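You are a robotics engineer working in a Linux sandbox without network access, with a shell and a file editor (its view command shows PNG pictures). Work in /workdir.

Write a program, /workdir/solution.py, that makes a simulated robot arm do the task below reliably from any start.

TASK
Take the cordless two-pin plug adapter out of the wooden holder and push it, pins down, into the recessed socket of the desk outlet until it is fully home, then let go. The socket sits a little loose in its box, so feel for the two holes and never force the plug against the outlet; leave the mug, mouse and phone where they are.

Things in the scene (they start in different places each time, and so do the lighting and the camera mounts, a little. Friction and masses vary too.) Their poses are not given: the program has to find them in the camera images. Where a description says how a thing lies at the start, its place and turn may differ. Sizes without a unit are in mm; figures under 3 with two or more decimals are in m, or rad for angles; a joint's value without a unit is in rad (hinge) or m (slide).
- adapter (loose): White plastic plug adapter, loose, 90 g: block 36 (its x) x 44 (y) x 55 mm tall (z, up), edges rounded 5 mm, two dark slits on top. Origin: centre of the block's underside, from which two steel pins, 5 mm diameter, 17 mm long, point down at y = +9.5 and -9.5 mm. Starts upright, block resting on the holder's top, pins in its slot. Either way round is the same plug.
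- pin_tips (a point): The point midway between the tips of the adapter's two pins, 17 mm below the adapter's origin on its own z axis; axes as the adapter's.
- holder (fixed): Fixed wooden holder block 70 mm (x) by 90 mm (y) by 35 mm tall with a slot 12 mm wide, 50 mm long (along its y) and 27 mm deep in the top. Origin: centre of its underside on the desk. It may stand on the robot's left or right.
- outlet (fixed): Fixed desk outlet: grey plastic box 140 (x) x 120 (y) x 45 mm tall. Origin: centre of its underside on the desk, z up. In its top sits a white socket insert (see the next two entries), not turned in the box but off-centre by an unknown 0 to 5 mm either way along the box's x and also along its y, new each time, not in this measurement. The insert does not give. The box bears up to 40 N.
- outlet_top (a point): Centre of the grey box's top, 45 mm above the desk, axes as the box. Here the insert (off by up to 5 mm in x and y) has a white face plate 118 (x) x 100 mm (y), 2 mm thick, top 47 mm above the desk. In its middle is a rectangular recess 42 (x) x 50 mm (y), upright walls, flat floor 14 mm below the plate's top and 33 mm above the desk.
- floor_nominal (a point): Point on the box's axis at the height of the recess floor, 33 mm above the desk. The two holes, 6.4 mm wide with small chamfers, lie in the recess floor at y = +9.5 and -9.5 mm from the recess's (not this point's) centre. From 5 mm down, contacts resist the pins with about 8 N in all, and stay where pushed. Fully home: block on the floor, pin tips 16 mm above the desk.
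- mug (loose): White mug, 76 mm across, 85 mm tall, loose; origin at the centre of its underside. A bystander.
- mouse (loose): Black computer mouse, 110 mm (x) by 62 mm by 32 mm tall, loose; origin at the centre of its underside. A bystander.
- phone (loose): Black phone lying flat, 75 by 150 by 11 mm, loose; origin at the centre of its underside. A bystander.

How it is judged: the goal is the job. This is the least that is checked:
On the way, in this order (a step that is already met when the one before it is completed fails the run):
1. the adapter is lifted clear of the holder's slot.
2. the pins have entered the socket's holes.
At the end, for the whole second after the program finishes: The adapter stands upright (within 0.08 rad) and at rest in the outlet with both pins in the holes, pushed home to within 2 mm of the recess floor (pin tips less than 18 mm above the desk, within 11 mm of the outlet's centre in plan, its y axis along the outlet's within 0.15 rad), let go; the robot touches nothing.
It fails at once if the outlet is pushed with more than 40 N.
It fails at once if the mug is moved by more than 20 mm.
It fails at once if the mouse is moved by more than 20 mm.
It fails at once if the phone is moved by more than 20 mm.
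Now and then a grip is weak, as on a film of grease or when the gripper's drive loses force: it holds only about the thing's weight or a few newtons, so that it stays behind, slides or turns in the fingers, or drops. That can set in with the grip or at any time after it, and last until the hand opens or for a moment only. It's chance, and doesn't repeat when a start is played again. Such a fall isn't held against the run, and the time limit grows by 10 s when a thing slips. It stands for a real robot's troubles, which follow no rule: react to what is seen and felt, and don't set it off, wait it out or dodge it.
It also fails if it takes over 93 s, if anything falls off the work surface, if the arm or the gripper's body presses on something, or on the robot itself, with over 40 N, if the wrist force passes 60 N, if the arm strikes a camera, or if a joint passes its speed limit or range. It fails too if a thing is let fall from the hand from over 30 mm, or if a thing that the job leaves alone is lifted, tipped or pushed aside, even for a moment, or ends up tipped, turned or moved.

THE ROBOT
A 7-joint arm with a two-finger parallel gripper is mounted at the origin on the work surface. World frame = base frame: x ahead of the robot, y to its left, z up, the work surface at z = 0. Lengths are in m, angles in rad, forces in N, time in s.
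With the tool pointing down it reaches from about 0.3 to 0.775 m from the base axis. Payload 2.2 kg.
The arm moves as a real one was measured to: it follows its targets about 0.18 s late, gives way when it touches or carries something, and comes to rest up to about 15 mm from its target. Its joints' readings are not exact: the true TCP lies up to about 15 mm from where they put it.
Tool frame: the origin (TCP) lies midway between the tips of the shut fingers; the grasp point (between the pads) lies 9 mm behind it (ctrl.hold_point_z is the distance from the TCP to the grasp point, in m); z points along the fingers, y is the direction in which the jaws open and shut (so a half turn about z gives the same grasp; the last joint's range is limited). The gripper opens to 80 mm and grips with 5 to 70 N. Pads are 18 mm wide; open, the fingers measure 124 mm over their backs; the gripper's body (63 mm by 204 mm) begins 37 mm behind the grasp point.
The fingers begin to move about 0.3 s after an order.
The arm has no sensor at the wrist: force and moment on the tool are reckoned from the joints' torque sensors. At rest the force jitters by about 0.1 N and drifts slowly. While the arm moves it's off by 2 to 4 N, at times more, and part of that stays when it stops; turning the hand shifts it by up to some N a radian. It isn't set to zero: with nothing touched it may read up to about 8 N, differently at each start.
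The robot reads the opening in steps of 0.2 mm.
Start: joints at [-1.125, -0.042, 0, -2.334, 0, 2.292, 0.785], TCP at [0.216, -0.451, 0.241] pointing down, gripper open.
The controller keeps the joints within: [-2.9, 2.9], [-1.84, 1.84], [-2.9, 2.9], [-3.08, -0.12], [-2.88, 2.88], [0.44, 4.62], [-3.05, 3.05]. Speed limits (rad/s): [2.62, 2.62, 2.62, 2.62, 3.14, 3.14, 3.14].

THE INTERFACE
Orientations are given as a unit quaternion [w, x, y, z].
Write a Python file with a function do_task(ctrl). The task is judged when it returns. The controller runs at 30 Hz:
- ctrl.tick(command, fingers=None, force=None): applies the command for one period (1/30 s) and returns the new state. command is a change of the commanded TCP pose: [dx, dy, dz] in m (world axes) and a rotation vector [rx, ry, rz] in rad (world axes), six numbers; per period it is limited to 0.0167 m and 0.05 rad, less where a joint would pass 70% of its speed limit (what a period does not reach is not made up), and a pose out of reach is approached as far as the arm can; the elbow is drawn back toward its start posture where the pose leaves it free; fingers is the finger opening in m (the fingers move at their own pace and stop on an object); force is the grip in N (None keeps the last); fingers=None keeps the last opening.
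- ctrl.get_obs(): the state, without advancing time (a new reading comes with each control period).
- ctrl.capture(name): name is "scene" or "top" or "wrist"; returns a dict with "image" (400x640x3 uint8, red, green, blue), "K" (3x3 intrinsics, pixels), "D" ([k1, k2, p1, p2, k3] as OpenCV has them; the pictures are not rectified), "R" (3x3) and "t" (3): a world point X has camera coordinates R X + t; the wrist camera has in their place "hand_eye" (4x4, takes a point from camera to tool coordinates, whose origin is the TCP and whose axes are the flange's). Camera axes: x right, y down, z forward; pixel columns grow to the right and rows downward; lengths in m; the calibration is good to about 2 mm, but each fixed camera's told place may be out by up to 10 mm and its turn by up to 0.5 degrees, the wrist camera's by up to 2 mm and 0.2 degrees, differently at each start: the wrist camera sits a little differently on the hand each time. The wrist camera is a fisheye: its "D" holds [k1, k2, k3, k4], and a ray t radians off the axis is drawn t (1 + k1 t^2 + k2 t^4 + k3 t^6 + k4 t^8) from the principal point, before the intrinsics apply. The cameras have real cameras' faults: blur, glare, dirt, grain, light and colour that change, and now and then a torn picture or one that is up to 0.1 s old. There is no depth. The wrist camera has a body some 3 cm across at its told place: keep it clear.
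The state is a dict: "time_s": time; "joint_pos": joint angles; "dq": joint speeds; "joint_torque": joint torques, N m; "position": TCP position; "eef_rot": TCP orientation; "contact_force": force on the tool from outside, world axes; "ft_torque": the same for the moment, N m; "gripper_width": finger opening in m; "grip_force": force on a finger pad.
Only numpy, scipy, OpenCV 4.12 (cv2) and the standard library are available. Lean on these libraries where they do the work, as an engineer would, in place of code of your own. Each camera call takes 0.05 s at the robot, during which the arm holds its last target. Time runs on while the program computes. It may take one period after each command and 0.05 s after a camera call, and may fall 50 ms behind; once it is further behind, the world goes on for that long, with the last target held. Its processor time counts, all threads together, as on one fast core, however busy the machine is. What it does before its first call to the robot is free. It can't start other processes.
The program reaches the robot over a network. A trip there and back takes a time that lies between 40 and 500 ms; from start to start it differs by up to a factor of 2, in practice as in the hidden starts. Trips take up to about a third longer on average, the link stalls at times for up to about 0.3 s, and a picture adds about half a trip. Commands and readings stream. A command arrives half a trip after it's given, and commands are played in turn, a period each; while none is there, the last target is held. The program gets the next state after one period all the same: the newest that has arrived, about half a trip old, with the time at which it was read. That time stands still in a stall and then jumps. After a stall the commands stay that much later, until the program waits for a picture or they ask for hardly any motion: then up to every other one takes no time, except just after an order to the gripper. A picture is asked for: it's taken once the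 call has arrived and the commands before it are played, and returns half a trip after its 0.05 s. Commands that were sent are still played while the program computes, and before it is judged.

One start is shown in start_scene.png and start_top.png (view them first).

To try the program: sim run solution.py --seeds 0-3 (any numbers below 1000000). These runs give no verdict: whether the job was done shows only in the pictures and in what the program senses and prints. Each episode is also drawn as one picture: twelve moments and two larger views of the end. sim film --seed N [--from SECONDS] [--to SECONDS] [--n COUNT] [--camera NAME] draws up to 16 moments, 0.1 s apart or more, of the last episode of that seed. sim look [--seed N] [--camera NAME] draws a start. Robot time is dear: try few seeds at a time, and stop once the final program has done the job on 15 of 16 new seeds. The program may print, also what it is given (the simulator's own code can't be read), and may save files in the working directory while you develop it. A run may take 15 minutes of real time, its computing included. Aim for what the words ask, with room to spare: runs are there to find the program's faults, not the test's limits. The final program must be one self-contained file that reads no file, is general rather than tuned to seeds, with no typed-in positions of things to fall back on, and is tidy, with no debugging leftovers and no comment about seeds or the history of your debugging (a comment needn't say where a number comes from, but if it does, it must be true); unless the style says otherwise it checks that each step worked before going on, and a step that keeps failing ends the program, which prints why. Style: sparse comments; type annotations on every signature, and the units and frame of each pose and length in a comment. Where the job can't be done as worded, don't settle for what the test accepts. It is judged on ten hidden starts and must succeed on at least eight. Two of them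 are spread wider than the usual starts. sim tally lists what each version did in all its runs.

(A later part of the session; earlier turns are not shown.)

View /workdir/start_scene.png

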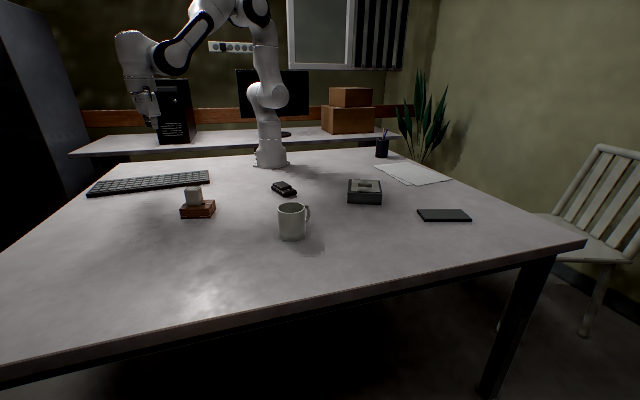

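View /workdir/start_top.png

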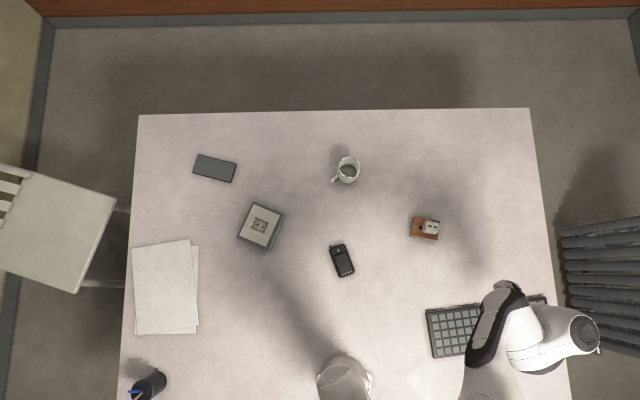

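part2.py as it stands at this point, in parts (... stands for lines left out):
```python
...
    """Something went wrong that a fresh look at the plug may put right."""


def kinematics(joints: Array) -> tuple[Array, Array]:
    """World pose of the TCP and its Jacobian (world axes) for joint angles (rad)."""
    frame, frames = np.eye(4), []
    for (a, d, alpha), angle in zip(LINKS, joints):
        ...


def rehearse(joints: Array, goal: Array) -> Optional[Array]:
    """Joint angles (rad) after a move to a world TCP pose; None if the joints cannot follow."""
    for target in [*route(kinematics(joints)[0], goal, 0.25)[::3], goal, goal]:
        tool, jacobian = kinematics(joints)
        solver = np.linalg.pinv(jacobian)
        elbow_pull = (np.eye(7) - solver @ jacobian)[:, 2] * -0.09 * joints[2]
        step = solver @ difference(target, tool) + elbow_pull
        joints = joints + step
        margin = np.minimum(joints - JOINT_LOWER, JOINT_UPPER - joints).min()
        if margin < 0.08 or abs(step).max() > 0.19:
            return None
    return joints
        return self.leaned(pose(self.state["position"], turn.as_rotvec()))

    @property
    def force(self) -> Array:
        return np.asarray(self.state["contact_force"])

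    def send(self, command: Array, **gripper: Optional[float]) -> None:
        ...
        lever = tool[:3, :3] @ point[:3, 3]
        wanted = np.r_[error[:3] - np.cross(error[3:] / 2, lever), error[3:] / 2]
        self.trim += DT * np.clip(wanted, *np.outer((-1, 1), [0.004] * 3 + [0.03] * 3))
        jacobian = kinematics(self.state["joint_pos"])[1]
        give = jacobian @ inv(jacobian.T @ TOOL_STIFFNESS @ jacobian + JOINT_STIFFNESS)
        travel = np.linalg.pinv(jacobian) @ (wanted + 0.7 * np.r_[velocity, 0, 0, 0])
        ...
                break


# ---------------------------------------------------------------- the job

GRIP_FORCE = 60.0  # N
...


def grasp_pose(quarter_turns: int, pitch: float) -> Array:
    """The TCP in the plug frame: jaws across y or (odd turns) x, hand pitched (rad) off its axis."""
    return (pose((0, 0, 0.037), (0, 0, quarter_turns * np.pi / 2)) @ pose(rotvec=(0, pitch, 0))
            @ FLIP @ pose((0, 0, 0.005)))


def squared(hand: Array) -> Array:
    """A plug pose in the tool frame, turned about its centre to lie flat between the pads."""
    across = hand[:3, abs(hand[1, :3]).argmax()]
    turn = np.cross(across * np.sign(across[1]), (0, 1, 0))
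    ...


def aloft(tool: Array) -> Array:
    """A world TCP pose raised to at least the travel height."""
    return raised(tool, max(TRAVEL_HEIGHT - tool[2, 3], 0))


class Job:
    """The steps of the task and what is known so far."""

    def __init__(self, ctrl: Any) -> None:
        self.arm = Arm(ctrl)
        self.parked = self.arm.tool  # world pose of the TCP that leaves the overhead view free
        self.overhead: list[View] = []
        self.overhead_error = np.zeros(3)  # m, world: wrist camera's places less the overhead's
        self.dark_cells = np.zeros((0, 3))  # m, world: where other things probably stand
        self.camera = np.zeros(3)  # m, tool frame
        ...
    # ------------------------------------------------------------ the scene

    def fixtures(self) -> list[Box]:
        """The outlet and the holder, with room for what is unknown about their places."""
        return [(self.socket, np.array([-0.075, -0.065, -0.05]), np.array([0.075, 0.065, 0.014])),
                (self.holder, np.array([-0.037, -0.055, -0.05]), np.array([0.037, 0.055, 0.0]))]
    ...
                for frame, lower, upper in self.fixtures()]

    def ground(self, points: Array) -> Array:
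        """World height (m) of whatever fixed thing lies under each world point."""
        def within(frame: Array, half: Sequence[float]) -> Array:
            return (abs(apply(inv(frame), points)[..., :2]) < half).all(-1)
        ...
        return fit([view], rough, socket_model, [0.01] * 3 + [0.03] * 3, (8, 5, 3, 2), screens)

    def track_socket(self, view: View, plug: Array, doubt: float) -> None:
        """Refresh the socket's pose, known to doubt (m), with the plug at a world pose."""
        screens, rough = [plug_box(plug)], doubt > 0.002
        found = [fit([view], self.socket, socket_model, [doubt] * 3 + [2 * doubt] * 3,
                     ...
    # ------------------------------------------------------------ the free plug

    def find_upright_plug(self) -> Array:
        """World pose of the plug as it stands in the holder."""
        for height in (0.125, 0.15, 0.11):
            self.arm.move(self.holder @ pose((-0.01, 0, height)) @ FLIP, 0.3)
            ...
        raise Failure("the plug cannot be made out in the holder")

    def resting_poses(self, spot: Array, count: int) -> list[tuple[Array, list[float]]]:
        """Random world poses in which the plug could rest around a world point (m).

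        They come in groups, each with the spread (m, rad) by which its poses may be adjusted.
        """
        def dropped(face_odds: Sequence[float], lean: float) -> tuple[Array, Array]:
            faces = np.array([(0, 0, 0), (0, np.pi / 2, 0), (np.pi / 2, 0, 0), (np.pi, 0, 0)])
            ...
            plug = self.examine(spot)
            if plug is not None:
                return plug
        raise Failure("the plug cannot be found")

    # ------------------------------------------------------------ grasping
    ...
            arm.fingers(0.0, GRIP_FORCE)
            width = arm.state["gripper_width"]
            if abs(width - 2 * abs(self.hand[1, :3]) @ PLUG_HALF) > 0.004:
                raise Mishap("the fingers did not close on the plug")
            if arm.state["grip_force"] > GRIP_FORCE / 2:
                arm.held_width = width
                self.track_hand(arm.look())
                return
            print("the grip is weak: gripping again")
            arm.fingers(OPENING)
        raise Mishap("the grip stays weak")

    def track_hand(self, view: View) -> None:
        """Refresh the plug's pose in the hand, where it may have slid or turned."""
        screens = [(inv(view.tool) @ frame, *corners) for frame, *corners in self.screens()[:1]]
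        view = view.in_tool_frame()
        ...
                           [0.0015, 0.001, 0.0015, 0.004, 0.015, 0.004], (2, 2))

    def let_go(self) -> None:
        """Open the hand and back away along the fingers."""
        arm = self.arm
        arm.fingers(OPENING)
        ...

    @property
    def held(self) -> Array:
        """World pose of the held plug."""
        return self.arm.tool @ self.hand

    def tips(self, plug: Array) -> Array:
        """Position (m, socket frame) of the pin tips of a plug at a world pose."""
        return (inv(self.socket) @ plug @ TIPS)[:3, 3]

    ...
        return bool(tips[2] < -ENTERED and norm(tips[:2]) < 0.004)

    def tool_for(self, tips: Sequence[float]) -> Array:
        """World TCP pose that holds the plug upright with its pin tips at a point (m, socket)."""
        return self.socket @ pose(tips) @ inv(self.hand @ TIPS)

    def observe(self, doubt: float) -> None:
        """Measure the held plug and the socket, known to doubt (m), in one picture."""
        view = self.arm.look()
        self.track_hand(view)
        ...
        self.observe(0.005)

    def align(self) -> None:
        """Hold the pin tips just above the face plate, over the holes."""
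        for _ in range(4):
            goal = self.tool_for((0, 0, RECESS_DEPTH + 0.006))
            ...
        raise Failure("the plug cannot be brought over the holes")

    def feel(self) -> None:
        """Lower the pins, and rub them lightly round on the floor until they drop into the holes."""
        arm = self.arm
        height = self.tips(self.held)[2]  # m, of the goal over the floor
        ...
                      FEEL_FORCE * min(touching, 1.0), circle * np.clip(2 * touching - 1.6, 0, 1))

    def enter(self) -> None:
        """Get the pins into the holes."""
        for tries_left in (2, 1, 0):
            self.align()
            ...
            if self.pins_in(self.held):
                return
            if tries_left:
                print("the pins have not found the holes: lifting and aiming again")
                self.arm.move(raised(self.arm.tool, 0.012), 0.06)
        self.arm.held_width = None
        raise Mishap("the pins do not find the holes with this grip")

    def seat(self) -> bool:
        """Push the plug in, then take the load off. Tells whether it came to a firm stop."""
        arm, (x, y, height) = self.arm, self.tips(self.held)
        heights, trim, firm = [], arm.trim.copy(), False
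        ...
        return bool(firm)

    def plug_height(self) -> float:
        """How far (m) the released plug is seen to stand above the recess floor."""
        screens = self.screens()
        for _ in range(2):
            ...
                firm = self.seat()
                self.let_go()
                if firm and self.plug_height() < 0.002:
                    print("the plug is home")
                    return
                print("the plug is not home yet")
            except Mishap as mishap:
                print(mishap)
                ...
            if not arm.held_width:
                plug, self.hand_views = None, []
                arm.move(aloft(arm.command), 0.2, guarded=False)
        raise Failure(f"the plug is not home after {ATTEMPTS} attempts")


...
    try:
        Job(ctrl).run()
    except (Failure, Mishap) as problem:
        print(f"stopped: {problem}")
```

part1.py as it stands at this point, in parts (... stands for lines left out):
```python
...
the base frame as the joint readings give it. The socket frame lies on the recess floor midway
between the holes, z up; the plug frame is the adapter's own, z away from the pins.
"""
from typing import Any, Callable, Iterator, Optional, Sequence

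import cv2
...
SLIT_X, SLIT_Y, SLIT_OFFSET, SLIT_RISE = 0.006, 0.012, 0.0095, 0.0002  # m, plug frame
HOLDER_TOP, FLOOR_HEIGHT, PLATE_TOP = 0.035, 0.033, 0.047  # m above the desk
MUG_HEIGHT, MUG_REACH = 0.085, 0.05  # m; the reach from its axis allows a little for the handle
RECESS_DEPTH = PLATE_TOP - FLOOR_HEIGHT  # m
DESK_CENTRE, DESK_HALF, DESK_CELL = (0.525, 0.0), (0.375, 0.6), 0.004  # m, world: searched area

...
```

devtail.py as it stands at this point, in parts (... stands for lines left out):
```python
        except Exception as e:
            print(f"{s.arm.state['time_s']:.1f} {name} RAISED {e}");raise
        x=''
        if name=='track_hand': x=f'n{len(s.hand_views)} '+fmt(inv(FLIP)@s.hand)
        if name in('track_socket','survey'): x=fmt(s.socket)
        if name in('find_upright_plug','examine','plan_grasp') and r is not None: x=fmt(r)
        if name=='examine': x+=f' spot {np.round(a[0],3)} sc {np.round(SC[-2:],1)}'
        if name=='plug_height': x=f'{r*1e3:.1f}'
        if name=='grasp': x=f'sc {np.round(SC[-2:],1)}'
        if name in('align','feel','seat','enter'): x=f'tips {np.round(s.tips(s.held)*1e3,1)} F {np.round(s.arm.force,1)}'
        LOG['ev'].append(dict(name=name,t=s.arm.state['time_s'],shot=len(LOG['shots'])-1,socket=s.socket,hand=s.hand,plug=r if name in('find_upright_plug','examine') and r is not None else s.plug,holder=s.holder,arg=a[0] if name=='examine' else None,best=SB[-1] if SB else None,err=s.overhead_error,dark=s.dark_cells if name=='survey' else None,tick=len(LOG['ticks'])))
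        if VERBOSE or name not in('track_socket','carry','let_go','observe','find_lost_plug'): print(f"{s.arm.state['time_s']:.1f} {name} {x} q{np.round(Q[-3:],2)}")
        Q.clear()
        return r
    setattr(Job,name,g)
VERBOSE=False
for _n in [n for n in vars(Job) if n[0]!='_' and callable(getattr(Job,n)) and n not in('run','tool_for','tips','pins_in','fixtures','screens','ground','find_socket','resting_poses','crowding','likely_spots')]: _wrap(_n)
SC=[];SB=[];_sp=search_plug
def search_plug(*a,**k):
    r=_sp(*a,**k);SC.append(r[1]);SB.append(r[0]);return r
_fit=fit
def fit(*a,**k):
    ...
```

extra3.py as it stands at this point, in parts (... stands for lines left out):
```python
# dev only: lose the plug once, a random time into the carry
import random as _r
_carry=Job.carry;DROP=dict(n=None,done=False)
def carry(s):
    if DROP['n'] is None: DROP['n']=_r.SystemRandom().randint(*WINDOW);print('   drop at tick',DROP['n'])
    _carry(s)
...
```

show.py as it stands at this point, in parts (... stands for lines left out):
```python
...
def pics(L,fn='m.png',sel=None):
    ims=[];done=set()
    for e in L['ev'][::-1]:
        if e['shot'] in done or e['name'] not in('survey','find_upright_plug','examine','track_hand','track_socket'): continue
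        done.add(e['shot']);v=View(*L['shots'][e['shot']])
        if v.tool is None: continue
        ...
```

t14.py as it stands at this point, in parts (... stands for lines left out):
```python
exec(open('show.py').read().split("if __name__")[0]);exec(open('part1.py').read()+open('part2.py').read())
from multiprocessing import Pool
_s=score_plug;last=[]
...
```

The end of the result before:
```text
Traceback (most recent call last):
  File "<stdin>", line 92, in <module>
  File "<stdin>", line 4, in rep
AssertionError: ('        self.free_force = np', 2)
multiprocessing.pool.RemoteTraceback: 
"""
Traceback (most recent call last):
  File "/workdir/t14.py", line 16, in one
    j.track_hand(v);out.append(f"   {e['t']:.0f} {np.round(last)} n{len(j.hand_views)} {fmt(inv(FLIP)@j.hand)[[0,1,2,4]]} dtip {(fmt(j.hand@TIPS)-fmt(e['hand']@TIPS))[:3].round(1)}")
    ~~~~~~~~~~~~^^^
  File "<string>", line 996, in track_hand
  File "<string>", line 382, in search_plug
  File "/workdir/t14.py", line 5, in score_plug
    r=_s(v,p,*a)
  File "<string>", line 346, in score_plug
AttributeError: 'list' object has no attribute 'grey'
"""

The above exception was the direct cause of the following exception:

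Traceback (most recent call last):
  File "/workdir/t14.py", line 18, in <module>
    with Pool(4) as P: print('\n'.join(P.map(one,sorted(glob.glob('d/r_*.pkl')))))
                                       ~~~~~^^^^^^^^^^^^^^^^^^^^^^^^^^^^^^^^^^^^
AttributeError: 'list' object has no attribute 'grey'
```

```bash
cd /tmp/bash_jobs.*/; ls -t | head -3; ls $(ls -t | sed -n 2p); grep -rl "def transfers" . | head
```

```text
d19b478802a5
d19b478802a5
```

```bash
cd /workdir; python3 - <<'E'
def rep(a,b,n=1):
    global s
    assert s.count(a)==n,(a,s.count(a))
    s=s.replace(a,b)
s=open('part2.py').read()
s=s[:s.index('# ---------------------------------------------------------------- the job')]
rep('''def kinematics(joints: Array) -> tuple[Array, Array]:
    """World pose of the TCP and its Jacobian (world axes) for joint angles (rad)."""''','''def kinematics(joints: Array) -> tuple[Array, Array, Array]:
    """For joint angles (rad): the TCP's pose, its Jacobian and the wrist's place (m); world."""''')
rep("axes].T\n","axes].T, origins[4]\n")
rep("tool, jacobian = kinematics(joints)","tool, jacobian, wrist = kinematics(joints)")
rep("abs(step).max() > 0.19:","abs(step).max() > 0.19 or wrist[2] < 0.12:")
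rep("None if the joints cannot follow","None if the arm cannot follow")
rep('''    @property
    def force(''','''    @property
    def joints(self) -> Array:
        return np.asarray(self.state["joint_pos"])

    @property
    def force(''')
rep('kinematics(self.state["joint_pos"])','kinematics(self.joints)')
open('part2.py','w').write(s)
s=open('part1.py').read();rep('Iterator, Optional','Iterator, NamedTuple, Optional');open('part1.py','w').write(s)
s=open('devtail.py').read()
rep("if name in('track_socket','survey')","if name in('track_socket','locate_socket')")
rep("if name in('find_upright_plug','examine','plan_grasp') and r is not None: x=fmt(r)","if name=='locate_plug': x=fmt(r)+f' sc {SC[-1]:.0f}'\n        if name=='plan': x=fmt(inv(FLIP)@r[0])+(' LAYOVER '+fmt(r[1]) if r[1] is not None else '')")
rep("x+=f' spot {np.round(a[0],3)} sc {np.round(SC[-2:],1)}'","x=fmt(r[0])+f' spot {np.round(a[0],3)} sc {r[1]:.0f}'")
rep("r if name in('find_upright_plug','examine') and r is not None else s.plug","r if name=='locate_plug' else r[0] if name=='examine' else s.plug")
rep("dark=s.dark_cells if name=='survey' else None","dark=s.dark_cells if name=='plan' else None,mug=s.mug")
rep("SC.append(r[1]);SB.append(r[0])","SC.append(r[1][0]);SB.append(r[0][0])")
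rep("'crowding',","'effort','transfers','workable','overhead_views','overhead_places','plug_in',")
rep("x=f'n{len(s.hand_views)} '","x=f'n{len(s.hand_views)} sc {SC[-1]:.0f} '")
open('devtail.py','w').write(s)
s=open('extra3.py').read();s=s.replace('def carry(s):','def carry(s,t):').replace('_carry(s)','_carry(s,t)');open('extra3.py','w').write(s)
s=open('show.py').read();s=s.replace("'survey','find_upright_plug',","'survey','find_upright_plug','locate_socket','locate_plug',");open('show.py','w').write(s)
E
cat > part3.py <<'E'
# ---------------------------------------------------------------- the job

GRIP_FORCE = 60.0  # N
JAW_ROOM = 0.012  # m between each open finger and the plug
STANDOFF = pose((0, 0, -0.045))  # tool frame: where the hand pauses before and after a grasp
TRAVEL_HEIGHT = 0.16  # m, world: with the TCP this high a held plug clears the mug
FEEL_FORCE, SEAT_FORCE, FORCE_LIMIT = 4.0, 19.0, 31.0  # N on the outlet
ENTERED = 0.0025  # m: pin tips this far below the floor are in the holes
SEEN = 12.0  # score below which a match of the plug may be chance
ATTEMPTS = 6

# Spheres that cover the gripper's body and the flange: centre and radius (m, tool frame).
HAND_SPHERES = np.array(
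    [(x, y, z, 0.012) for x in (-0.02, 0.02) for y in np.linspace(-0.09, 0.09, 9)
     for z in (-0.058, -0.1)] + [(0, 0, -0.14, 0.045), (0, 0, -0.2, 0.05)])
# Points (m, plug frame) on which the plug can rest.
PLUG_HULL = np.array(
    [(x, y, z) for x in (-0.018, 0, 0.018) for y in (-0.022, 0, 0.022)
     for z in (0, PLUG_HALF[2], PLUG_HEIGHT)] + [(0, y, -PIN_LENGTH) for y in (-PIN_Y, PIN_Y)])
# Rotation vectors (rad) that stand the plug on its pins, an x face, a y face or its top.
FACES = np.array([(0, 0, 0), (0, np.pi / 2, 0), (np.pi / 2, 0, 0), (np.pi, 0, 0)])


class Plan(NamedTuple):
    cost: float
    grasp: Array  # the TCP in the plug frame
    target: Array  # world pose to which the plug is taken


def grasp_pose(quarter_turns: int, pitch: float) -> Array:
    """The TCP in the plug frame: jaws across y or (odd turns) x, hand pitched (rad) off its axis."""
    return (pose((0, 0, 0.037), (0, 0, quarter_turns * np.pi / 2)) @ pose(rotvec=(0, pitch, 0))
            @ FLIP @ pose((0, 0, 0.005)))


def gripped_width(grasp: Array) -> float:
    """Width (m) of the plug between the jaws, for a TCP pose in the plug frame."""
    return float(2 * abs(grasp[:3, 1]) @ PLUG_HALF)


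def squared(hand: Array) -> Array:
    """A plug pose in the tool frame, turned about its centre to lie flat between the pads."""
    across = hand[:3, abs(hand[1, :3]).argmax()]
    turn = np.cross(across * np.sign(across[1]), (0, 1, 0))
    return displaced(hand @ CENTRE, np.r_[0, 0, 0, turn]) @ inv(CENTRE)


def aloft(tool: Array) -> Array:
    """A world TCP pose raised to at least the travel height."""
    return raised(tool, max(TRAVEL_HEIGHT - tool[2, 3], 0))


class Job:
    """The steps of the task and what is known so far."""

    def __init__(self, ctrl: Any) -> None:
        self.arm = Arm(ctrl)
        self.parked = self.arm.tool  # world pose of the TCP that leaves the overhead view free
        self.overhead: list[View] = []
        self.overhead_error = np.zeros(3)  # m, world: wrist camera's places less the overhead's
        self.mug: Optional[Array] = None  # m, world; only looked for after a drop
        self.dark_cells = np.zeros((0, 3))  # m, world: the mouse and the phone, likewise
        self.camera = np.zeros(3)  # m, tool frame
        self.socket = self.holder = np.eye(4)  # world poses; the holder's is that of its top
        self.plug = np.eye(4)  # world pose where the plug was last known to be
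        self.hand = np.eye(4)  # pose of the held plug, tool frame
        self.hand_views: list[View] = []
        self.opening = 0.0  # m, of the fingers before and after the present grasp
        self.free_force = np.zeros(3)  # N, world: the reading while nothing is touched

    # ------------------------------------------------------------ the scene

    @property
    def desk(self) -> float:
        """World height (m) of the desk."""
        return self.socket[2, 3] - FLOOR_HEIGHT

    def fixtures(self) -> list[Box]:
        """The outlet and the holder, with room for what is unknown about their places."""
        return [(self.socket, np.array([-0.075, -0.065, -0.05]), np.array([0.075, 0.065, 0.014])),
                (self.holder, np.array([-0.037, -0.055, -0.05]), np.array([0.037, 0.055, 0.0]))]

    def screens(self) -> list[Box]:
        """The solid of the outlet and of the holder, which hides what is in the recess or slot."""
        return [(self.socket, np.array([-0.07, -0.06, -0.05]), np.array([0.07, 0.06, 0.014])),
                (self.holder, np.array([-0.035, -0.04, -0.05]), np.array([0.035, 0.04, -0.002]))]

    def ground(self, points: Array) -> Array:
        """World height (m) of whatever fixed thing lies under each world point."""
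        def within(frame: Array, half: Sequence[float]) -> Array:
            return (abs(apply(inv(frame), points)[..., :2]) < half).all(-1)

        return self.desk + np.select(
            [within(self.socket, (0.021, 0.025)), within(self.socket, (0.07, 0.06)),
             within(self.holder, (0.006, 0.025)), within(self.holder, (0.035, 0.045))],
            [FLOOR_HEIGHT, PLATE_TOP, 0.008, HOLDER_TOP])

    def overhead_views(self) -> list[View]:
        return [View(self.arm.ctrl.capture("top")) for _ in range(3)]

    def overhead_places(self, match: Callable[..., list[Match]]) -> Iterator[Array]:
        """World poses to try for a thing: its best in each overhead picture, then the others."""
        others = []
        for view in self.overhead:
            best, *rest = match(view, np.array(DESK_CENTRE), DESK_HALF, DESK_CELL,
                                np.arange(24) * np.pi / 24)
            others += rest
            if 0.28 < norm(best[0][:2, 3]) < 0.8:
                yield facing_out(best[0])
        for place, _ in sorted(others, key=lambda other: -other[1]):
            if 0.28 < norm(place[:2, 3]) < 0.8:
                yield facing_out(place)

    def locate_socket(self) -> None:
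        """Find the outlet from above, then the socket from close by."""
        self.overhead = self.overhead_views()
        for height, place in zip((0.13, 0.17, 0.12) * 2, self.overhead_places(match_socket)):
            self.arm.move(place @ pose((0, 0, height)) @ FLIP, 0.3)
            view = self.arm.look()
            socket, quality = self.find_socket(view, place, [])
            if quality > 0.6:
                self.socket = self.arm.level(socket)
                self.camera = view.shot["hand_eye"][:3, 3]
                self.overhead_error = self.socket[:3, 3] - place[:3, 3]
                return
        raise Failure("the socket cannot be found")

    def find_socket(self, view: View, near: Array, screens: Sequence[Box]) -> Match:
        """World pose of the socket within a few cm of the world pose near."""
        yaws = heading(near) + np.linspace(-0.2, 0.2, 9)
        rough, _ = match_socket(view, near[:3, 3], (0.13, 0.13), 0.002, yaws)[0]
        return fit([view], rough, socket_model, [0.01] * 3 + [0.03] * 3, (8, 5, 3, 2), screens)

    def track_socket(self, view: View, plug: Array, doubt: float) -> None:
        """Refresh the socket's pose, known to doubt (m), with the plug at a world pose."""
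        screens, rough = [plug_box(plug)], doubt > 0.002
        found = [fit([view], self.socket, socket_model, [doubt] * 3 + [2 * doubt] * 3,
                     (10, 6, 3, 2) if rough else (4, 3, 2), screens)]
        if rough and found[0][1] < 0.8:
            found.append(self.find_socket(view, self.socket, screens))
        socket, quality = max(found, key=lambda result: result[1])
        if quality > 0.4:
            self.socket = socket

    # ------------------------------------------------------------ the free plug

    def locate_plug(self) -> Array:
        """World pose of the plug as it stands in the holder."""
        for back, place in zip((0.01, 0.06, 0.035) * 2, self.overhead_places(match_holder)):
            place = pose(self.overhead_error) @ place
            self.arm.move(place @ pose((-back, 0, 0.125)) @ FLIP, 0.3)
            view = self.arm.look()
            rough, match = match_slits(view, place)
            guesses = mutated(rough, [0.003, 0.003, 0.005, 0.005, 0.005, 0.04], 1500)
            plugs, scores = search_plug(view, guesses, [0.001] * 3 + [0, 0, 0.02], (1.6, 1.3, 1, 1))
            if match > 0.5 and scores[0] > 20:
                self.holder, _ = fit([view], plugs[0], plug_model,
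                                     [0.005] * 3 + [0.01, 0.01, 0.05], (3, 2))
                return self.holder
        raise Failure("the plug cannot be found in its holder")

    def resting_poses(self, spot: Array, count: int) -> list[tuple[Array, list[float]]]:
        """Random world poses in which the plug could rest around a world point (m).

        They come in groups, each with the spread (m, rad) by which its poses may be adjusted.
        """
        def dropped(face_odds: Sequence[float], lean: float) -> tuple[Array, Array]:
            centres = spot + RNG.normal(size=(count, 3)) * (0.018, 0.018, 0)
            plugs = (pose(centres, RNG.normal(size=(count, 3)) * (lean, lean, 0))
                     @ pose(rotvec=RNG.uniform(-np.pi, np.pi, (count, 1)) * (0, 0, 1))
                     @ pose(rotvec=RNG.choice(FACES, count, p=face_odds)) @ inv(CENTRE))
            hull = apply(plugs, PLUG_HULL)
            ground = self.ground(hull)
            plugs[:, 2, 3] += (ground - hull[..., 2]).max(1)
            return plugs, np.ptp(ground, axis=1) > 0

        flat, _ = dropped((0, 0.47, 0.47, 0.06), 0)
        leaning, propped = dropped((0.3, 0.35, 0.35, 0), 0.35)
        groups = [(flat, [0.002, 0.002, 0.001, 0.005, 0.005, 0.05]),
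                  (leaning[propped][:count // 2], [0.002] * 3 + [0.05] * 3)]
        for seat in (self.holder, raised(self.socket, PIN_LENGTH / 2)):
            if norm(seat[:2, 3] - spot[:2]) < 0.06:
                standing = mutated(seat, [0.008, 0.008, 0.006, 0.12, 0.12, 0.1], count // 4)
                groups.append((standing, [0.002] * 3 + [0.04] * 3))
        return [group for group in groups if len(group[0]) > 100]

    def examine(self, spot: Array) -> Match:
        """The likeliest world pose of the plug, any way up, around a world point (m)."""
        above = pose((*spot[:2], TRAVEL_HEIGHT), (0, 0, np.arctan2(spot[1], spot[0]))) @ FLIP
        views, screens, found = [], self.screens(), []
        for offset in ((-0.08, 0.06, 0), (-0.06, -0.02, 0)):  # m, tool frame
            self.arm.move(above @ pose(offset), 0.3)
            views.append(self.arm.look())
        for first, second in (views, views[::-1]):
            for guesses, spread in self.resting_poses(spot, 14000):
                plugs, _ = search_plug(first, guesses, spread, (2.5, 1.8, 1.3), screens, 24)
                spread = np.multiply(spread, 0.4)
                plugs, scores = refine_plugs(first, plugs[:5], spread, (1.3, 1, 0.8, 0.8), screens)
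                shifted, _ = refine_plugs(second, plugs, [0.002] * 3 + [0] * 3, (2, 1.4), screens)
                _, more = refine_plugs(second, shifted, spread / 2, (1, 0.8, 0.8), screens)
                # The fixtures' own edges lend some score to any pose on them.
                on_fixture = self.ground((plugs @ CENTRE)[:, :3, 3]) > self.desk
                found += zip(plugs, scores + np.maximum(more, 0) - 18 * on_fixture)
        return max(found, key=lambda candidate: candidate[1])

    def likely_spots(self) -> Iterator[tuple[Array, float]]:
        """World points (m) at which to look for a lost plug, and the score needed at each."""
        last = (self.plug @ CENTRE)[:3, 3]
        seats = sorted((self.holder[:3, 3], self.socket[:3, 3]), key=lambda seat: norm(seat - last))
        if norm(seats[0][:2] - last[:2]) < 0.05 and last[2] < 0.125:
            yield last, 32
        self.arm.move(self.parked, 0.3)
        self.arm.rest()
        views = self.overhead_views()
        (old, grid), (new, _) = local_contrast(self.overhead), local_contrast(views)
        grid = grid + self.overhead_error
        from_outlet, from_holder = (box_distance(grid, box) for box in self.fixtures())
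        dark = cv2.erode((np.maximum(old, new) < -0.5).astype(np.uint8), None) > 0
        self.dark_cells = grid[dark & (np.minimum(from_outlet, from_holder) > 0.025)]
        self.mug = find_mug(views[0]) + self.overhead_error
        allowed = (from_holder > 0.005) & (norm(grid - last, axis=-1) < 0.35) & (grid[..., 0] > 0.28)
        clearest, next_clearest = changed_spots(old, new, grid, allowed)
        yield from ((clearest, 18), (seats[0], 25), (next_clearest, 25), (seats[1], 25))

    def find_lost_plug(self) -> Array:
        """World pose of a plug that has left the hand."""
        for spot, needed in self.likely_spots():
            plug, score = self.examine(spot)
            if score > needed:
                return plug
        raise Failure("the plug cannot be found")

    # ------------------------------------------------------------ grasping

    def effort(self, plug: Array, grasp: Array) -> float:
        """Cost of a grasp (plug frame) on a plug (world pose); infinite if it touches something."""
        tool = plug @ grasp
        lean = np.arccos(np.clip(-tool[2, 2], -1, 1))
        if lean > 1.05:
            return np.inf
        jaw = gripped_width(grasp) / 2 + JAW_ROOM
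        fingers = [(0, side * (jaw + out), z, radius) for side in (-1, 1)
                   for out, z, radius in ((0.006, -0.009, 0.011), (0.011, -0.032, 0.013))]
        spheres = np.vstack([HAND_SPHERES, fingers, [*self.camera, 0.022]])
        centres, radii = apply(tool, spheres[:, :3]), spheres[:, 3]
        heights = centres[:, 2] - radii - self.desk
        gaps = [heights, *(box_distance(centres, box) - radii for box in self.fixtures())]
        if self.mug is not None:
            beside = norm(centres[:, :2] - self.mug[:2], axis=1) - radii - MUG_REACH
            gaps.append(np.maximum(beside, heights - MUG_HEIGHT - 0.005))
        for i in np.flatnonzero(heights < 0.045):
            beside = norm(self.dark_cells[:, :2] - centres[i, :2], axis=1).min(initial=1) - radii[i]
            gaps.append([max(beside - 0.01, heights[i] - MOUSE_HEIGHT)])
        gap, twist = np.concatenate(gaps).min(), abs(wrapped(heading(tool) - azimuth(tool)))
        return np.inf if gap < 0.002 else lean ** 2 + 0.12 * twist + 30 * max(0.01 - gap, 0)

    def transfers(self, plug: Array, targets: Sequence[tuple[Array, float]],
                  max_pitch: float) -> list[Plan]:
        """Clear ways, cheapest first, to take a plug at a world pose to one of some targets.

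        Each target is a world pose and its cost; max_pitch (rad) limits the grasps tried.
        """
        plans = []
        for quarter_turns in range(4):
            for pitch in np.arange(-round(max_pitch * 10), round(max_pitch * 10) + 1) / 10:
                grasp = grasp_pose(quarter_turns, pitch)
                cost = self.effort(plug, grasp) + 0.3 * (quarter_turns % 2) + 0.3 * abs(pitch)
                for target, extra in targets if cost < np.inf else ():
                    plans.append(Plan(cost + extra + self.effort(target, grasp), grasp, target))
        return sorted((plan for plan in plans if plan.cost < np.inf), key=lambda plan: plan.cost)

    def workable(self, plug: Array, plans: Sequence[Plan]) -> Optional[Plan]:
        """The first of the plans for a plug (world pose) that the joints can carry out."""
        for plan in plans:
            pick, place, joints = plug @ plan.grasp, plan.target @ plan.grasp, self.arm.joints
            for goal in (aloft(pick @ STANDOFF), pick, aloft(pick), aloft(place), place):
                joints = None if joints is None else rehearse(joints, goal)
            if joints is not None:
                return plan
        return None

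    def plan(self, plug: Array) -> tuple[Array, Optional[Array]]:
        """A grasp (plug frame) for a plug at a world pose, and where to put it down on the way.

        If no grasp fits both here and in the socket, the plug is first laid on the face plate:
        the second result is then its pose there (socket frame), else None.
        """
        sockets = [(socket, 0.0) for socket in (self.socket, self.socket @ HALF_TURN)
                   if not self.pins_in(plug) or socket[:3, 0] @ plug[:3, 0] > 0]
        plan = self.workable(plug, self.transfers(plug, sockets, 1.1)[:12])
        if plan:
            self.socket = plan.target
            return plan.grasp, None
        layovers = []
        for face, thickness in zip(FACES[1:3], PLUG_HALF):
            for yaw in np.arange(8) * np.pi / 4:
                beside_recess = pose((-0.04, 0, RECESS_DEPTH + thickness), (0, 0, yaw))
                layover = facing_out(self.socket) @ beside_recess @ pose(rotvec=face) @ inv(CENTRE)
                onward = self.workable(layover, self.transfers(layover, sockets, 1.1)[:2])
                if onward:
                    layovers += [(layover, onward.cost), (layover @ HALF_TURN, onward.cost)]
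        plan = self.workable(plug, self.transfers(plug, layovers, np.pi)[:20])
        if plan:
            return plan.grasp, inv(self.socket) @ plan.target
        raise Failure("the plug lies where the hand cannot take it without touching something")

    def grasp(self, plug: Array, grasp: Array) -> None:
        """Take hold of the plug, which is at about a world pose, with a grasp (plug frame)."""
        arm, self.plug = self.arm, plug
        self.opening = gripped_width(grasp) + 2 * JAW_ROOM
        arm.send(arm.command, fingers=self.opening)
        standoff = plug @ grasp @ STANDOFF
        if norm(difference(standoff, arm.tool)[3:]) > 0.5 or standoff[2, 3] < 0.1:
            arm.move(aloft(standoff))
        arm.settle(standoff, 0.003, 0.12, 0.7)
        view, screens = arm.look(), self.screens()
        doubt = 0.003 + 0.004 * norm(tilt(-standoff[:3, 2]))  # m
        guesses = mutated(plug, [doubt] * 3 + [4 * doubt, 4 * doubt, 0.03], 4000)
        plugs, scores = search_plug(view, guesses, [0.001] * 3 + [0.01] * 3,
                                    (2.5, 2, 1.4, 1, 1), screens)
        if scores[0] > SEEN:
            self.plug, _ = fit([view], plugs[0], plug_model,
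                               [0.002] * 3 + [0.015] * 3, (2, 2), screens)
        arm.settle(self.plug @ grasp, 0.0015, 0.05, 1.5)
        self.free_force = arm.force
        self.hand, self.hand_views = squared(inv(arm.tool) @ self.plug), []
        self.hand[1, 3] -= (self.hand @ CENTRE)[1, 3]
        for _ in range(2):
            arm.fingers(0.0, GRIP_FORCE)
            width = arm.state["gripper_width"]
            if abs(width - gripped_width(grasp)) > 0.003:
                raise Mishap("the fingers did not close on the plug")
            if arm.state["grip_force"] > GRIP_FORCE / 2:
                arm.held_width = width
                self.track_hand(arm.look())
                return
            print("the grip is weak: gripping again")
            arm.fingers(self.opening)
        raise Mishap("the grip stays weak")

    def track_hand(self, view: View) -> None:
        """Refresh the plug's pose in the hand, where it may have slid or turned."""
        socket, *corners = self.screens()[0]
        screens, view = [(inv(view.tool) @ socket, *corners)], view.in_tool_frame()
        spread = [0.001, 0.001, 0.001, 0.003, 0.02, 0.003]
        kept, _ = fit([view], self.hand, plug_model, spread, (2, 2), screens)
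        guesses = np.concatenate([mutated(self.hand, [0.002, 0.001, 0.004, 0, 0.04, 0], 1500),
                                  mutated(self.hand, [0.005, 0.0007, 0.01, 0, 0.2, 0], 2500)])
        plugs, _ = search_plug(view, guesses, [0.001, 0.0005, 0.001, 0, 0.02, 0],
                               (2.5, 2, 1.6, 1.3, 1, 1), screens)
        moved, _ = fit([view], plugs[0], plug_model, spread, (2, 2), screens)
        kept_score, moved_score = score_plug(view, np.array([kept, moved]), 1, screens)
        newest = moved if moved_score > max(kept_score + 7, SEEN) else kept
        tops = np.array([newest, self.hand]) @ pose((0, 0, PLUG_HEIGHT))
        if norm(np.subtract(*view.project(tops[:, :3, 3]))) > 1.2:
            self.hand, self.hand_views = newest, []
        self.hand_views = [*self.hand_views[-2:], view]
        self.hand, _ = fit(self.hand_views, squared(self.hand), plug_model,
                           [0.0015, 0.001, 0.0015, 0.004, 0.015, 0.004], (2, 2))

    def let_go(self) -> None:
        """Open the hand and back away along the fingers."""
        self.arm.fingers(self.opening)
        self.arm.move(self.arm.tool @ STANDOFF, 0.12, guarded=False)

    # ------------------------------------------------------------ plugging in

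    @property
    def held(self) -> Array:
        """World pose of the held plug."""
        return self.arm.tool @ self.hand

    def tips(self, plug: Array) -> Array:
        """Position (m, socket frame) of the pin tips of a plug at a world pose."""
        return (inv(self.socket) @ plug @ TIPS)[:3, 3]

    def pins_in(self, plug: Array) -> bool:
        tips = self.tips(plug)
        return bool(tips[2] < -ENTERED and norm(tips[:2]) < 0.004)

    def tool_for(self, tips: Sequence[float]) -> Array:
        """World TCP pose that holds the plug upright with its pin tips at a point (m, socket)."""
        return self.socket @ pose(tips) @ inv(self.hand @ TIPS)

    def observe(self, doubt: float) -> None:
        """Measure the held plug and the socket, known to doubt (m), in one picture."""
        view = self.arm.look()
        self.track_hand(view)
        self.track_socket(view, view.tool @ self.hand, doubt)

    def carry(self, target: Array) -> None:
        """Lift the plug clear and bring it over a pose in the socket frame."""
        arm, start = self.arm, self.arm.tool
        arm.move(raised(start, 0.03), 0.06)
        arm.move(aloft(raised(start, 0.03)), 0.15)
        arm.move(aloft(self.socket @ target @ inv(self.hand)))
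        self.observe(0.005)

    def put_down(self, target: Array) -> None:
        """Lay the plug on the face plate at a pose in the socket frame, and let go."""
        self.carry(target)
        self.arm.settle(self.socket @ raised(target, 0.015) @ inv(self.hand), 0.002, 0.08, 1.0)
        self.observe(0.002)
        self.arm.settle(self.socket @ raised(target, -0.001) @ inv(self.hand), 0.002, 0.03, 1.0)
        self.plug = self.held
        self.let_go()

    def align(self) -> None:
        """Hold the pin tips just above the face plate, over the holes."""
        for _ in range(4):
            goal = self.tool_for((0, 0, RECESS_DEPTH + 0.006))
            self.arm.settle(goal, 0.001, 0.06, 1.5, self.hand @ TIPS)
            self.observe(0.002)
            upright = self.held[:3, 2] @ self.socket[:3, 2] > np.cos(0.05)
            if upright and norm(self.tips(self.held)[:2]) < 0.004:
                return
        raise Mishap("the plug does not settle over the holes")

    def feel(self) -> None:
        """Lower the pins, and rub them lightly round on the floor until they drop into the holes."""
        arm = self.arm
        height = self.tips(self.held)[2]  # m, of the goal over the floor
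        touching, radius = 0.0, 0.006  # s; m, of the commanded circle, most of which friction eats
        forces, track = [arm.force], []
        self.free_force = arm.force
        for _ in range(round(11 / DT)):
            tips = self.tips(self.held)
            if tips[2] < -ENTERED - 0.0005 or height < -0.03:
                return
            if tips[2] > 0.002 and not touching and len(forces) < 4 / DT:
                forces.append(arm.force)
                self.free_force = np.median(forces[-45:], axis=0)
            else:
                touching += DT
            arm.guard(self.free_force)
            rate = np.clip(0.0025 * ((arm.force - self.free_force)[2] - FEEL_FORCE), -0.01, 0.01)
            height += rate * DT
            track.append(tips[:2])
            if touching > 1.3:
                swing = np.ptp(track[-15:], axis=0).mean() / 2
                radius = np.clip(radius + DT * (0.0025 - swing), 0.003, 0.014)
            circle = radius * np.array([np.cos(12 * touching), np.sin(12 * touching)])
            arm.steer(self.tool_for((0, 0, height)), self.hand @ TIPS, (0, 0, rate),
                      FEEL_FORCE * min(touching, 1.0), circle * np.clip(2 * touching - 1.6, 0, 1))

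    def enter(self) -> None:
        """Get the pins into the holes."""
        for tries_left in (2, 1, 0):
            self.align()
            self.feel()
            self.arm.move(raised(self.arm.tool, -0.003), 0.06)
            self.observe(0.001)
            if self.pins_in(self.held):
                return
            if tries_left:
                print("the pins have not found the holes: lifting and aiming again")
                self.arm.move(raised(self.arm.tool, 0.012), 0.06)
        self.arm.held_width = None
        raise Mishap("the pins do not find the holes with this grip")

    def seat(self) -> bool:
        """Push the plug in, then take the load off. Tells whether it came to a firm stop."""
        arm, (x, y, height) = self.arm, self.tips(self.held)
        heights, trim, firm = [], arm.trim.copy(), False
        for _ in range(round(8 / DT)):
            arm.guard(self.free_force, FORCE_LIMIT)
            load = (arm.force - self.free_force)[2]
            heights.append(self.tips(self.held)[2])
            stopped = len(heights) > 12 and np.ptp(heights[-12:]) < 0.0003
            wanted = SEAT_FORCE + (5 if stopped and heights[-1] > 0.0015 - PIN_LENGTH else 0)
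            firm = stopped and load > wanted - 3
            if firm or heights[-1] < -PIN_LENGTH - 0.006:
                break
            rate = np.clip(0.002 * (load - wanted), -0.016, 0.01)
            height += rate * DT
            arm.trim[:] = trim
            arm.steer(self.tool_for((x, y, height)), self.hand @ TIPS, (0, 0, rate), max(load, 0))
        self.plug = self.held
        arm.move(raised(arm.tool, -0.002), 0.06, guarded=False)
        return bool(firm)

    def plug_height(self) -> float:
        """How far (m) the released plug is seen to stand above the recess floor."""
        for _ in range(2):
            view = self.arm.look()
            self.track_socket(view, self.plug, 0.003)
            screens = self.screens()
            guesses = self.socket @ pose(np.outer(np.linspace(-0.001, 0.015, 17), (0, 0, 1)))
            guesses = mutated(guesses, [0.0005, 0.0005, 0.0005, 0, 0, 0.02], 30)
            plugs, scores = search_plug(view, guesses, [0, 0, 0.0004, 0, 0, 0], (1.6, 1), screens, 3)
            if scores[0] > SEEN:
                plug, _ = fit([view], plugs[0], plug_model,
                              [0.0005, 0.0005, 0.002, 0.004, 0.004, 0.02], (2, 2), screens)
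                return float((inv(self.socket) @ plug)[2, 3])
            self.arm.move(aloft(self.arm.tool @ pose((-0.04, 0, 0))))
        return np.inf

    def plug_in(self) -> bool:
        """Put the held plug into the socket and let go. Tells whether it is home."""
        if not self.pins_in(self.held):
            self.carry(np.eye(4))
            self.enter()
        firm = self.seat()
        self.let_go()
        return firm and self.plug_height() < 0.002

    def run(self) -> None:
        arm = self.arm
        self.locate_socket()
        known: Optional[Array] = self.locate_plug()  # world pose of the free plug
        layover: Optional[Array] = None
        for _ in range(ATTEMPTS):
            try:
                if not arm.held_width:
                    plug, known = self.find_lost_plug() if known is None else known, None
                    grasp, layover = self.plan(plug)
                    self.grasp(plug, grasp)
                if layover is not None:
                    print("laying the plug on the face plate to change the grasp")
                    self.put_down(layover)
                    known = self.plug
                elif self.plug_in():
                    print("the plug is home")
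                    return
                else:
                    print("the plug is not home yet")
            except Mishap as mishap:
                print(mishap)
                if not arm.held_width:
                    self.plug = self.held if self.hand_views else self.plug
                    self.let_go()
            if not arm.held_width:
                self.hand_views = []
                arm.move(aloft(arm.command), 0.2, guarded=False)
        raise Failure(f"the plug is not home after {ATTEMPTS} attempts")


def do_task(ctrl: Any) -> None:
    try:
        Job(ctrl).run()
    except (Failure, Mishap) as problem:
        print(f"stopped: {problem}")
E
sed -i 's/^RECESS_DEPTH =/MOUSE_HEIGHT = 0.032  # m\nRECESS_DEPTH =/' part1.py
sed -i "s/open('part2.py').read())/open('part2.py').read()+open('part3.py').read())/" t14.py t12.py; OMP_NUM_THREADS=1 python3 t14.py
```

```text
d/r_1799216869.2.pkl
  top [0.87 0.57 0.48][0.42 0.05 0.04][0.73 0.05 0.09]
   12 [56. 56.] n1 [ -1.9  -0.8 -31.2  14.3] dtip [-0.3  0.1 -0.7]
   16 [52. 53.] n2 [ -1.6  -0.8 -31.2   8.8] dtip [ 0.3  0.1 -0.7]
   20 [51. 51.] n3 [ -1.5  -0.7 -31.2   7.7] dtip [ 0.2  0.1 -0.8]
   23 [51. 52.] n3 [ -1.3  -0.6 -31.1   4.8] dtip [ 0.4  0.2 -1.1]
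d/r_1799216872.9.pkl
  top [0.85 0.6  0.4 ][0.36 0.13 0.07][ 0.76 -0.01  0.09]
   15 [39. 42.] n1 [ -0.1  -0.6 -30.2 -12.4] dtip [ 0.7  0.1 -0.3]
   19 [54. 54.] n2 [ -0.4  -0.6 -30.3  -8.5] dtip [ 0.3 -0.1 -0.3]
   22 [55. 55.] n3 [ -0.4  -0.7 -30.3  -6.8] dtip [ 0.3  0.  -0.3]
   26 [50. 50.] n3 [ -0.3  -0.8 -30.1  -4.9] dtip [ 0.3  0.  -0.4]
d/r_1799217053.0.pkl
  top [0.88 0.66 0.43][0.48 0.04 0.04][ 0.24 -0.56  0.09]
   13 [-6. 52.] n1 [ -2.6  -1.1 -30.1  10.1] dtip [ 0.1  0.2 -0.4]
   17 [50. 51.] n2 [ -2.5  -1.  -30.2   8.3] dtip [ 0.3  0.1 -0.4]
   21 [50. 50.] n3 [ -2.5  -1.  -30.2   7.6] dtip [ 0.4  0.1 -0.4]
   24 [52. 52.] n3 [ -2.4  -1.  -30.2   6.4] dtip [ 0.4  0.1 -0.5]
d/r_1799217055.0.pkl
  top [0.75 0.48 0.39][0.31 0.04 0.04][ 0.75 -0.02  0.09]
   13 [-3. 51.] n1 [ -1.1  -1.1 -29.8   0. ] dtip [ 0.3  0.1 -0.3]
   17 [52. 52.] n2 [ -1.   -1.2 -29.8  -2.3] dtip [ 0.3  0.  -0.3]
   21 [53. 52.] n3 [ -1.   -1.3 -29.8  -1.9] dtip [ 0.4 -0.1 -0.2]
   25 [51. 51.] n3 [ -0.8  -1.4 -29.6  -1.2] dtip [ 0.4 -0.1 -0.3]
d/r_1799217059.0.pkl
  top [0.85 0.61 0.43][0.29 0.05 0.04][0.69 0.02 0.09]
   15 [50. 51.] n1 [ -0.4  -0.  -31.8 -12.7] dtip [ 0.7  0.1 -0.3]
   19 [53. 54.] n2 [ -0.8  -0.  -31.9  -6.4] dtip [ 0.4  0.1 -0.3]
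   23 [53. 53.] n3 [ -0.8  -0.1 -31.8  -5.1] dtip [ 0.4  0.1 -0.4]
   26 [53. 53.] n3 [ -0.7  -0.2 -31.7  -4.5] dtip [ 0.4  0.1 -0.5]
d/r_1799217085.5.pkl
  top [0.88 0.48 0.41][0.4  0.07 0.05][ 0.74 -0.06  0.09]
   12 [ 4. 56.] n1 [ -2.5   0.5 -30.4   0.7] dtip [ 0.2  0.2 -0.5]
   16 [54. 54.] n2 [ -2.3   0.4 -30.4  -3.6] dtip [ 0.4  0.3 -0.5]
   20 [51. 51.] n3 [ -2.2   0.3 -30.4  -4. ] dtip [ 0.4  0.4 -0.6]
   29 [53. 53.] n3 [ -2.1   0.2 -30.3  -4.6] dtip [ 0.6  0.5 -0.8]
   33 [51. 51.] n3 [ -2.3   0.2 -30.3  -2. ] dtip [ 0.6  0.5 -0.8]
d/r_1799217129.2.pkl
  top [0.81 0.55 0.43][0.14 0.02 0.02][0.7  0.05 0.09]
   13 [ 0. 51.] n1 [ -3.6  -0.9 -30.7   7. ] dtip [ 0.2  0.1 -0.3]
   17 [40. 40.] n2 [ -3.5  -1.  -30.6   7.5] dtip [ 0.3  0.2 -0.3]
   21 [38. 43.] n3 [ -3.4  -1.  -30.6   6.5] dtip [ 0.2  0.2 -0.3]
   25 [40. 40.] n3 [ -2.9  -1.1 -30.6  -0.9] dtip [ 0.2  0.2 -0.2]
d/r_1799217139.9.pkl
  top [0.87 0.65 0.43][0.39 0.04 0.03][ 0.77 -0.01  0.09]
   14 [-4. 54.] n1 [ -2.5   0.7 -29.8  14.6] dtip [ 0.1  0.3 -0.6]
   19 [ 2. 51.] n1 [ -1.7   0.7 -34.6  -4.9] dtip [ 0.4  0.1 -0.8]
   23 [49. 48.] n2 [ -1.7   0.7 -34.7  -5.4] dtip [ 0.4  0.2 -0.7]
   26 [46. 46.] n3 [ -1.6   0.7 -34.7  -7. ] dtip [ 0.4  0.2 -0.7]
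d/r_1799217166.4.pkl
  top [0.89 0.58 0.44][0.33 0.04 0.03][ 0.71 -0.02  0.09]
   13 [38. 46.] n1 [ -1.4  -1.4 -30.6  10.8] dtip [ 0.3  0.  -0.4]
   17 [53. 53.] n2 [ -1.4  -1.4 -30.9   5.3] dtip [ 0.3  0.  -0.3]
   21 [ 1. 47.] n1 [ -1.   -1.4 -34.7 -11. ] dtip [ 0.4  0.3 -1.1]
   24 [49. 50.] n2 [ -0.7  -1.6 -34.5 -11.5] dtip [ 0.3  0.  -0.7]
d/r_1799217206.4.pkl
  top [0.84 0.61 0.42][0.35 0.05 0.04][ 0.71 -0.01  0.09]
   15 [35. 36.] n1 [ -1.3  -0.2 -31.3  -7.3] dtip [-0.2  0.  -0.2]
   19 [45. 45.] n2 [ -1.2  -0.3 -31.   -1.7] dtip [ 0.3 -0.2 -0.4]
   23 [42. 44.] n3 [ -1.1  -0.7 -30.6   3.8] dtip [ 0.4 -0.1 -0.7]
   26 [43. 43.] n3 [ -1.1  -0.8 -30.4   7. ] dtip [ 0.5  0.1 -0.8]
   36 [43. 43.] n3 [ -1.1  -0.8 -30.4   7.7] dtip [ 0.6  0.1 -0.8]
d/r_1799218282.9.pkl
  top [0.88 0.48 0.41][0.4  0.07 0.05][ 0.74 -0.06  0.09]
   14 [ 4. 56.] n1 [ -2.2   0.5 -30.7  -0.3] dtip [0. 0. 0.]
   18 [54. 54.] n2 [ -2.2   0.5 -30.7  -0.2] dtip [0. 0. 0.]
   22 [52. 52.] n3 [ -2.2   0.5 -30.7   0.2] dtip [0. 0. 0.]
   33 [50. 51.] n3 [ -2.2   0.3 -30.7   1.6] dtip [0. 0. 0.]
   41 [52. 52.] n3 [ -2.3   0.4 -30.7   2.6] dtip [0. 0. 0.]
d/r_1799218313.5.pkl
  top [0.84 0.61 0.42][0.35 0.05 0.04][ 0.71 -0.01  0.09]
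   20 [40. 42.] n1 [ -1.4  -0.4 -30.9  -8.1] dtip [0.2 0.1 0. ]
   24 [48. 48.] n2 [ -1.7  -0.4 -30.9  -1. ] dtip [0. 0. 0.]
   28 [44. 45.] n3 [ -1.7  -0.6 -30.8   1.4] dtip [0. 0. 0.]
   31 [44. 43.] n3 [ -1.7  -0.8 -30.6   3.6] dtip [0.  0.1 0. ]
   35 [42. 42.] n3 [ -1.7  -0.6 -30.7   3.2] dtip [0. 0. 0.]
d/r_1799218388.4.pkl
  top [0.86 0.61 0.48][0.11 0.02 0.02][0.75 0.   0.09]
d/r_1799218473.5.pkl
  top [0.82 0.61 0.42][0.35 0.13 0.06][0.71 0.02 0.09]
   14 [58. 58.] n1 [ -1.4  -0.7 -32.    9. ] dtip [ 0.   0.  -0.1]
d/r_1799218570.4.pkl
  top [0.89 0.39 0.39][0.29 0.04 0.03][0.72 0.05 0.09]
   17 [29. 33.] n1 [ -1.1  -0.5 -32.1  -8.4] dtip [0.5 0.  0.1]
   36 [39. 43.] n2 [ -1.4  -0.5 -32.   -1.9] dtip [-2.5  0.   1.7]
   38 [35. 41.] n3 [ -1.3  -0.5 -31.2  10. ] dtip [-5.  -0.1  1. ]
   42 [31. 36.] n3 [  0.3  -0.5 -30.5  -2.9] dtip [-3.6 -0.1  0. ]
   46 [33. 34.] n3 [  2.7  -0.6 -30.3 -42. ] dtip [-0.7  0.  -0.2]
d/r_1799218572.7.pkl
  top [0.89 0.65 0.48][0.43 0.06 0.04][ 0.71 -0.    0.09]
   14 [-4.  9.] n1 [  0.2   0.2 -31.8   1.5] dtip [-8.3  0.   1.7]
```

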